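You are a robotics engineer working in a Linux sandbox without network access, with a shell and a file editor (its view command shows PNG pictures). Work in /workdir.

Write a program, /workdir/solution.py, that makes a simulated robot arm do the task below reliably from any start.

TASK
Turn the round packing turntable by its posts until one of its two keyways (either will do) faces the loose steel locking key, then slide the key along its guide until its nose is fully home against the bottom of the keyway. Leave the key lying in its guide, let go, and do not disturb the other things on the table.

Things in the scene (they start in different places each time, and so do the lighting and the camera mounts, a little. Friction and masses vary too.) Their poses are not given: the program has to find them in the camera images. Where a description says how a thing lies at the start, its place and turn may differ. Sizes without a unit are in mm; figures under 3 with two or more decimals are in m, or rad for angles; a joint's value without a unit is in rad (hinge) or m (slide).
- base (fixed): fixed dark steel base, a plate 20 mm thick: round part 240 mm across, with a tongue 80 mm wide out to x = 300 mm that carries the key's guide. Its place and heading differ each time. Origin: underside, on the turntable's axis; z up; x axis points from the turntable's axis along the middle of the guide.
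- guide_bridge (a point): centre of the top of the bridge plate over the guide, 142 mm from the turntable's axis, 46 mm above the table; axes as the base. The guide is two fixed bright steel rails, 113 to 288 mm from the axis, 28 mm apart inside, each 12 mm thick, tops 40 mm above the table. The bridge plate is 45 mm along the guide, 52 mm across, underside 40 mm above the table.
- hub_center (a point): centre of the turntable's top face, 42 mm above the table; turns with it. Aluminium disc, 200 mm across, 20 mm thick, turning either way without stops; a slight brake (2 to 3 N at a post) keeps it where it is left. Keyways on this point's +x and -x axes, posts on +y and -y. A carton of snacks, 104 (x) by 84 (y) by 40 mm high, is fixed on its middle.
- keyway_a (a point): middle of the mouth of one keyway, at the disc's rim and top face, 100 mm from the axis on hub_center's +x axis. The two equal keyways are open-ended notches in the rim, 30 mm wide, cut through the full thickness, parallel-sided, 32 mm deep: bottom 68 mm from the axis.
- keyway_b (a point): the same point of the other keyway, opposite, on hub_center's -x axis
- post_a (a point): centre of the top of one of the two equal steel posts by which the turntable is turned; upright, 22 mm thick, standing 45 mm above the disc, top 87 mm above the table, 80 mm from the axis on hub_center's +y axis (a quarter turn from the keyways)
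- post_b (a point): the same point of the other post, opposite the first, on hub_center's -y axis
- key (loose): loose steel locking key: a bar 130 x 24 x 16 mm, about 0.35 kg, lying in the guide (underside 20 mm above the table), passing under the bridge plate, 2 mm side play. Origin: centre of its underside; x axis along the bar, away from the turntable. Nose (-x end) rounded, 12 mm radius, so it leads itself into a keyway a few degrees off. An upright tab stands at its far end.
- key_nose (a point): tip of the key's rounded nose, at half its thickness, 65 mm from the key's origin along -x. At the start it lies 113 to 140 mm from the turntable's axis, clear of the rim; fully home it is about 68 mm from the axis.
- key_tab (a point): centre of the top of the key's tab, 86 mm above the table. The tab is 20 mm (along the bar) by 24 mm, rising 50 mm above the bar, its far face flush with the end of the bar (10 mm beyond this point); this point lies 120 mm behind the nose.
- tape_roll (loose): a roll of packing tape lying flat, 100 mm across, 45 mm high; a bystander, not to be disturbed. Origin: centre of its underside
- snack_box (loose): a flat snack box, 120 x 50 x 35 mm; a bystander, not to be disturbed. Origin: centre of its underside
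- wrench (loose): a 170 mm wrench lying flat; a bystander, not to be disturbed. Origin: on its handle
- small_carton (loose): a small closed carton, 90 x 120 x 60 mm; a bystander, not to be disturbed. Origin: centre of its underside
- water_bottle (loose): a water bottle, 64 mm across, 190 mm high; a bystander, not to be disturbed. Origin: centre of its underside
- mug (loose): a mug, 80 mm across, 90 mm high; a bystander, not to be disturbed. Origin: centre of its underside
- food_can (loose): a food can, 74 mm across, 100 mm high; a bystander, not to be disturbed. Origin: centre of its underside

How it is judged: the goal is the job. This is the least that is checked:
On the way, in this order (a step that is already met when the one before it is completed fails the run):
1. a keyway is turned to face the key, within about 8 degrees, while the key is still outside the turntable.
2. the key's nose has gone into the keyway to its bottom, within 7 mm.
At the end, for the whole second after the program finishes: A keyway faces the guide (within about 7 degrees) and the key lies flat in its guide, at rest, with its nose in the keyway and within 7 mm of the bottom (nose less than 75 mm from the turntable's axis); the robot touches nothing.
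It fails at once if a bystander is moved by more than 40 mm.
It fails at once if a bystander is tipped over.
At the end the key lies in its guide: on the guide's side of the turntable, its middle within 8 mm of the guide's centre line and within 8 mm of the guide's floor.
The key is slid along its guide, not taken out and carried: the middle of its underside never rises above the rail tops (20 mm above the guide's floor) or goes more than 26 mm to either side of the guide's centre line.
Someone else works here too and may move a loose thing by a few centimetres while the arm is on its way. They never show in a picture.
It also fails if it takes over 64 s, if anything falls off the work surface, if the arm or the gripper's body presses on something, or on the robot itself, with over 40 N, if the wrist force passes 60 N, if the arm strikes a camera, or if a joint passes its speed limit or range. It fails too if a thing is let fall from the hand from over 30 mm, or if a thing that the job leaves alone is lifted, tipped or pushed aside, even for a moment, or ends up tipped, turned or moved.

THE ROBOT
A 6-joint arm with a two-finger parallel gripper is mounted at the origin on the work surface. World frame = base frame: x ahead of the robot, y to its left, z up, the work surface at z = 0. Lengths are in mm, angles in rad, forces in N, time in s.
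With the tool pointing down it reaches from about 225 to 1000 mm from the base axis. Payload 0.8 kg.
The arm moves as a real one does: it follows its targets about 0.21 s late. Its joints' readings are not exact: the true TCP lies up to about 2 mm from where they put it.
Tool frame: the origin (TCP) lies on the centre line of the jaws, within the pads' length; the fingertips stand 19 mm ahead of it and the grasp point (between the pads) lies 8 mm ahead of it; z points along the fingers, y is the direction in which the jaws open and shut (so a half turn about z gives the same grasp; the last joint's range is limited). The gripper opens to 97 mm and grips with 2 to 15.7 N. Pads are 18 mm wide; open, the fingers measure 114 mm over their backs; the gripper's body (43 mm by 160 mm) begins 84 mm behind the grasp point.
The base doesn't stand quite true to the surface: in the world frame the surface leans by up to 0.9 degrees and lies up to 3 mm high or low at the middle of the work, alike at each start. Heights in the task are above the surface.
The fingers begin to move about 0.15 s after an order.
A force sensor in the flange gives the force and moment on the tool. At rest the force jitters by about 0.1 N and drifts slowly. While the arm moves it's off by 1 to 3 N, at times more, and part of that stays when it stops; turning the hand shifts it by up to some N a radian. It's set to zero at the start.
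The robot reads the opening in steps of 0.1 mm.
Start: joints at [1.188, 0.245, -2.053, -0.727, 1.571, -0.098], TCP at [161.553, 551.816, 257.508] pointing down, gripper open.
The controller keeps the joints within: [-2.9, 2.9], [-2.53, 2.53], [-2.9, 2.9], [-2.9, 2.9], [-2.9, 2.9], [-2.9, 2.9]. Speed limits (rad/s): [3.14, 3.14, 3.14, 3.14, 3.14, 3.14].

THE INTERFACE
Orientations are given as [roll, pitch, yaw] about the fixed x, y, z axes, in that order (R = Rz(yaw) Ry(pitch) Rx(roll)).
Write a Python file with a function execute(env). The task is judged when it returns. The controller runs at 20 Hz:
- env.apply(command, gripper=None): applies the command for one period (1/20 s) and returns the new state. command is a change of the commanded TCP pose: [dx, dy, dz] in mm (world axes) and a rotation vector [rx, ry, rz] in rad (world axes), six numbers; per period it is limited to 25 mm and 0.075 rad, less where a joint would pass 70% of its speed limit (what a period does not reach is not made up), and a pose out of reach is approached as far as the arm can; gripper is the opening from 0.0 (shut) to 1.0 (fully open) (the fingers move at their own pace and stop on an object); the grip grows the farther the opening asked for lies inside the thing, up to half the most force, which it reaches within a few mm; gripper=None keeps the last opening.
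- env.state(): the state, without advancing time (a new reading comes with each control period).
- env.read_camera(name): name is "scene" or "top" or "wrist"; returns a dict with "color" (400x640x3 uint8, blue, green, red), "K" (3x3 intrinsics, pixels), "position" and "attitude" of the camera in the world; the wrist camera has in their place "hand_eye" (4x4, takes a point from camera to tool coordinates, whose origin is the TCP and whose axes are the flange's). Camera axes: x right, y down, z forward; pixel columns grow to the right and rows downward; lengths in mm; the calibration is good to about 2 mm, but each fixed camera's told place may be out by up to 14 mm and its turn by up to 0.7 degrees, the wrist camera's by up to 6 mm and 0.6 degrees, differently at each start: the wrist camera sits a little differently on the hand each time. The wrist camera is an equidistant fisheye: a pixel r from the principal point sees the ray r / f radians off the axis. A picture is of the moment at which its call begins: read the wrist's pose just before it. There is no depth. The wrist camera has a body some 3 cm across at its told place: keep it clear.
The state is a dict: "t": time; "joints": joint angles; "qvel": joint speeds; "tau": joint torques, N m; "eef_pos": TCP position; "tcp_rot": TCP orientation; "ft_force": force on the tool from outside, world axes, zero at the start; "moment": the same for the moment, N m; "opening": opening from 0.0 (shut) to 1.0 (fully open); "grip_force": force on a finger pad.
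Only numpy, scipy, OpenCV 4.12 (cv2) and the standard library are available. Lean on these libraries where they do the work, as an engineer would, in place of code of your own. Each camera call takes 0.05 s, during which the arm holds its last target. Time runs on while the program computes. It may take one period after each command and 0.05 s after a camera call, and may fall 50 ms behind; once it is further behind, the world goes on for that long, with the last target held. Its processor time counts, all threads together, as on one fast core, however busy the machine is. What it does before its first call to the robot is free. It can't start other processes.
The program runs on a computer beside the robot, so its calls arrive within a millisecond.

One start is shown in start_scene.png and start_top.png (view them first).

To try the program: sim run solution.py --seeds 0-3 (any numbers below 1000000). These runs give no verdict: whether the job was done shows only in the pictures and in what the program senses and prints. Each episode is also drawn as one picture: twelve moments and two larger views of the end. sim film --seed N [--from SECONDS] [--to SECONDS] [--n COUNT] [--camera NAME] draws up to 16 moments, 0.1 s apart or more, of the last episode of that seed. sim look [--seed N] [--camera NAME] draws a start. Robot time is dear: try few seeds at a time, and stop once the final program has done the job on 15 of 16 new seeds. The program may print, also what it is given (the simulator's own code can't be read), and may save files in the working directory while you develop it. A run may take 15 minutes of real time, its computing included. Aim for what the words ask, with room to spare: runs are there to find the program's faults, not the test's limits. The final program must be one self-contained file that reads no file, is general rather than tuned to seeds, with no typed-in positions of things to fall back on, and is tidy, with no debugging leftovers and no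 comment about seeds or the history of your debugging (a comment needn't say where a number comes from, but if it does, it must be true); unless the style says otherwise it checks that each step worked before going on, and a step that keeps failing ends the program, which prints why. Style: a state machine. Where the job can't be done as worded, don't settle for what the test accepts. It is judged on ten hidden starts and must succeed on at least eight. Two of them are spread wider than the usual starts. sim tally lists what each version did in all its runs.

View /workdir/start_scene.png

View /workdir/start_top.png

```bash
cd /workdir; ls -la; sim --help; sim run --help; sim look --help; sim film --help; nproc; python3 -V
```

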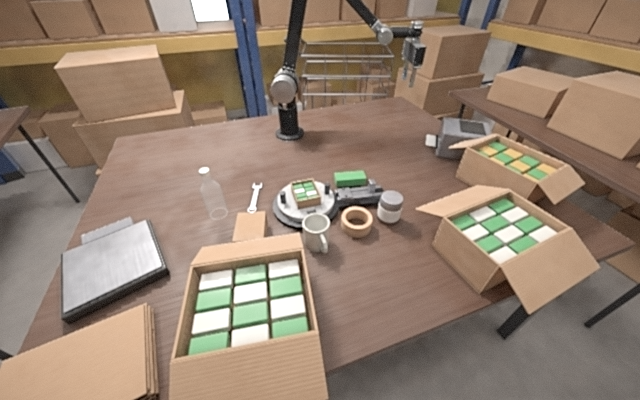

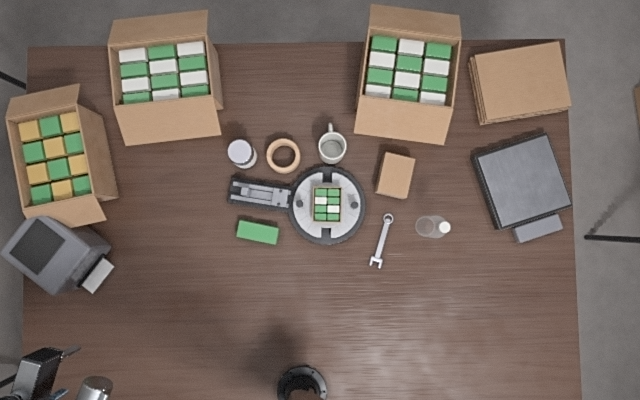

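```text
total 720
drwxr-xr-x  3 agent agent   4096 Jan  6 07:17 .
drwxr-xr-x 23 root  root    4096 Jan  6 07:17 ..
drwxr-xr-x  2 agent agent   4096 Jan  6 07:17 pics
-rw-r--r--  1 agent agent 374807 Jan  1  1970 start_scene.png
-rw-r--r--  1 agent agent 346857 Jan  1  1970 start_top.png
usage: sim [-h] {run,look,film,tally} ...

positional arguments:
  {run,look,film,tally}

options:
  -h, --help            show this help message and exit
usage: sim run [-h] [--seeds SEEDS] [--film] program

positional arguments:
  program

options:
  -h, --help     show this help message and exit
  --seeds SEEDS
  --film
usage: sim look [-h] [--seed SEED] [--camera CAMERA]

options:
  -h, --help       show this help message and exit
  --seed SEED
  --camera CAMERA
usage: sim film [-h] [--seed SEED] [--from START] [--to STOP] [--n N]
                [--camera CAMERA]

options:
  -h, --help       show this help message and exit
  --seed SEED
  --from START
  --to STOP
  --n N
  --camera CAMERA
4
Python 3.13.15
```

```bash
cd /workdir; mkdir -p data; cat > probe.py <<'E'
import numpy as np, pickle, time
def execute(env):
    s=env.state(); print(s)
    d={n:env.read_camera(n) for n in ("scene","top","wrist")}
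    for n in d: print(n,{k:v for k,v in d[n].items() if k!='color'})
    d['s']=s
    pickle.dump(d,open('data/p%d.pkl'%(time.time()*1000),'wb'))
E
sim run probe.py --seeds 0-1; for i in 2 3 4 5 6 7; do sim look --seed $i --camera top; done; sim look --seed 0 --camera wrist; ls pics data
```

```text
seed 0: ran (1.45 s)
  peaks (forces smoothed over 0.04 s; joint_speed as a share of its limit): {'wrist_N': 0.02, 'joint_speed': 0.0}
  printed:
    {'t': 0.0, 'joints': array([ 1.18758632,  0.24578927, -2.05323269, -0.72615811,  1.57078843,
           -0.09841014]), 'qvel': array([ 4.44146012e-04, -1.82318536e-04, -7.58007868e-04, -6.88050277e-05,
           -7.37884925e-04,  1.05429787e-04]), 'tau': array([ 1.51769183e-01, -1.82930521e+01,  8.04797732e+00, -1.50099227e+00,
            6.86130543e-03,  2.99675392e-03]), 'eef_pos': array([161.38442385, 551.37149229, 256.73027938]), 'tcp_rot': array([-3.14139738e+00,  2.05828140e-03,  1.28599667e+00]), 'ft_force': array([0., 0., 0.]), 'moment': array([-8.50271696e-05, -1.19635944e-03,  7.23690267e-04]), 'grip_force': 0.0, 'opening': 0.9995443247721624}
    scene {'K': array([[268.73806581,   0.        , 320.32312623],
           [  0.        , 268.73806581, 191.19520334],
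           [  0.        ,   0.        ,   1.        ]]), 'position': array([1231.57089795, -254.51971768,  688.6726566 ]), 'attitude': array([-2.27635629e+00,  1.20427919e-03,  1.26545506e+00])}
    top {'K': array([[403.14430522,   0.        , 316.67256094],
           [  0.        , 403.14430522, 202.30188039],
           [  0.        ,   0.        ,   1.        ]]), 'position': array([ 488.79820769,  -37.48836136, 1218.98083699]), 'attitude': array([-3.07123488, -0.0142458 , -1.58390706])}
    wrist {'K': array([[309.70691629,   0.        , 321.33713269],
           [  0.        , 309.70691629, 197.08943098],
           [  0.        ,   0.        ,   1.        ]]), 'hand_eye': array([[ 6.79990386e-05, -9.60190289e-01, -2.79346745e-01,
             7.61232388e+01],
           [ 9.99999996e-01,  8.07855322e-05, -3.42600923e-05,
            -6.19583747e+00],
           [ 5.54633834e-05, -2.79346742e-01,  9.60190291e-01,
            -1.33368429e+02],
           [ 0.00000000e+00,  0.00000000e+00,  0.00000000e+00,
             1.00000000e+00]])}
seed 1: ran (1.45 s)
  peaks (forces smoothed over 0.04 s; joint_speed as a share of its limit): {'wrist_N': 0.02, 'joint_speed': 0.0}
  printed:
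    {'t': 0.0, 'joints': array([ 1.1875912 ,  0.24579373, -2.05323948, -0.72616297,  1.57078981,
           -0.09839725]), 'qvel': array([-0.00015291,  0.00023856, -0.00063067,  0.0002546 ,  0.00092353,
            0.00085877]), 'tau': array([ 1.53413785e-01, -1.83029970e+01,  8.05173088e+00, -1.49986600e+00,
            1.52418327e-02,  7.02557973e-03]), 'eef_pos': array([161.38067826, 551.37036129, 256.7253648 ]), 'tcp_rot': array([-3.14139540e+00,  2.06453006e-03,  1.28598865e+00]), 'ft_force': array([0., 0., 0.]), 'moment': array([0.01386649, 0.00924379, 0.00522504]), 'grip_force': 0.0, 'opening': 0.9995443247721624}
    scene {'K': array([[268.73806581,   0.        , 320.32312623],
           [  0.        , 268.73806581, 191.19520334],
           [  0.        ,   0.        ,   1.        ]]), 'position': array([1238.21696677, -274.18563794,  642.94010141]), 'attitude': array([-2.24683817, -0.00241067,  1.23325242])}
    top {'K': array([[403.14430522,   0.        , 316.67256094],
           [  0.        , 403.14430522, 202.30188039],
           [  0.        ,   0.        ,   1.        ]]), 'position': array([ 461.2741635 ,  -23.70979807, 1233.27817103]), 'attitude': array([-3.06059858, -0.0052142 , -1.59066393])}
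    wrist {'K': array([[309.70691629,   0.        , 321.33713269],
           [  0.        , 309.70691629, 197.08943098],
           [  0.        ,   0.        ,   1.        ]]), 'hand_eye': array([[ 6.79990386e-05, -9.60190289e-01, -2.79346745e-01,
             7.61237636e+01],
           [ 9.99999996e-01,  8.07855322e-05, -3.42600923e-05,
            -6.19787641e+00],
           [ 5.54633834e-05, -2.79346742e-01,  9.60190291e-01,
            -1.33378370e+02],
           [ 0.00000000e+00,  0.00000000e+00,  0.00000000e+00,
             1.00000000e+00]])}
2 run
picture: /workdir/pics/look_1.png
picture: /workdir/pics/look_2.png
picture: /workdir/pics/look_3.png
picture: /workdir/pics/look_4.png
picture: /workdir/pics/look_5.png
picture: /workdir/pics/look_6.png
picture: /workdir/pics/look_7.png
data:
p1799219858591.pkl
p1799219858642.pkl

pics:
look_1.png
look_2.png
look_3.png
look_4.png
look_5.png
look_6.png
look_7.png
```

```bash
cd /workdir; python3 -c "
import cv2,numpy as np
ims=[cv2.imread('pics/look_%d.png'%i) for i in range(1,7)]
print(ims[0].shape)
cv2.imwrite('m.png',np.vstack([np.hstack(ims[i:i+2]) for i in (0,2,4)]))"
```

View /workdir/m.png

View /workdir/pics/look_7.png

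```text
(400, 640, 3)
```

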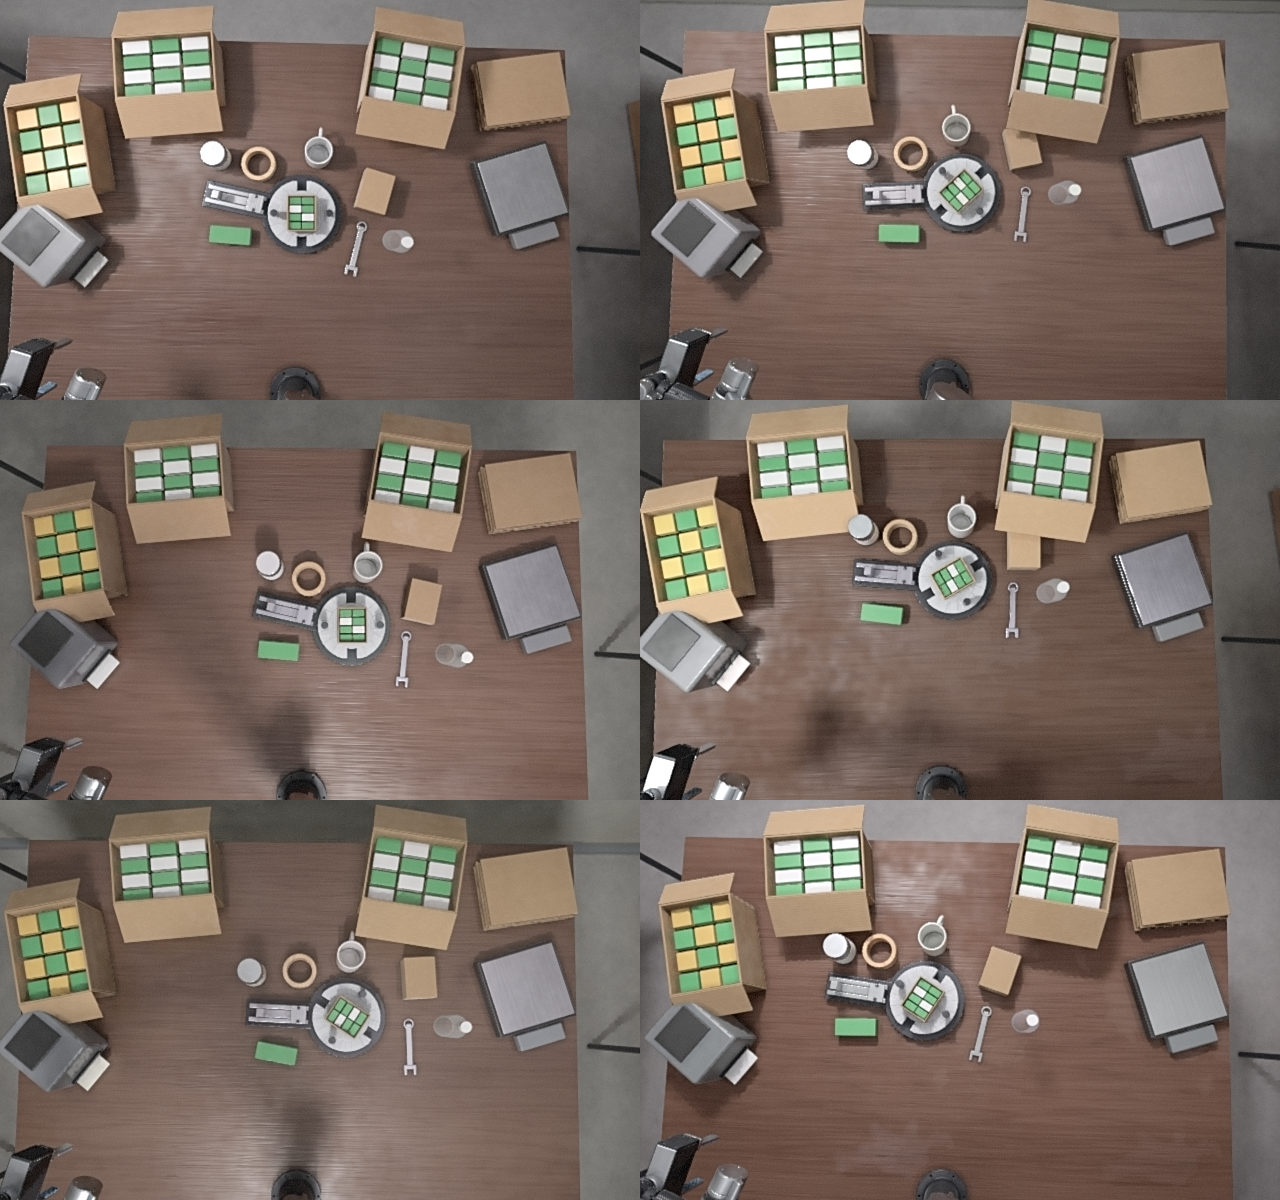

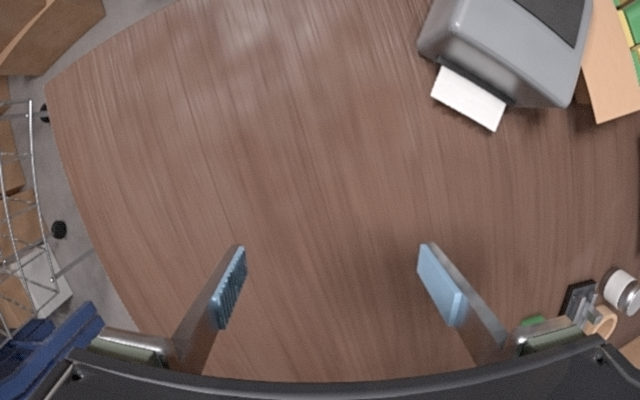

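```bash
cd /workdir; cat > t1.py <<'E'
import cv2,numpy as np,pickle,glob
from scipy.spatial.transform import Rotation as R
out=[]
for f in sorted(glob.glob('data/p*.pkl')):
    d=pickle.load(open(f,'rb'))['top']
    xs=np.arange(800,300,-.7); ys=np.arange(350,-350,-.7)
    X,Y=np.meshgrid(xs,ys,indexing='ij')
    P=np.stack([X,Y,X*0+42],-1)
    c=(P-d['position'])@R.from_euler('xyz',d['attitude']).as_matrix()
    uv=(c@d['K'].T); uv=(uv[...,:2]/uv[...,2:]).astype('f4')
    out.append(cv2.remap(d['color'],uv,None,cv2.INTER_CUBIC))
cv2.imwrite('m.png',np.vstack(out))
E
python3 t1.py
```

View /workdir/m.png

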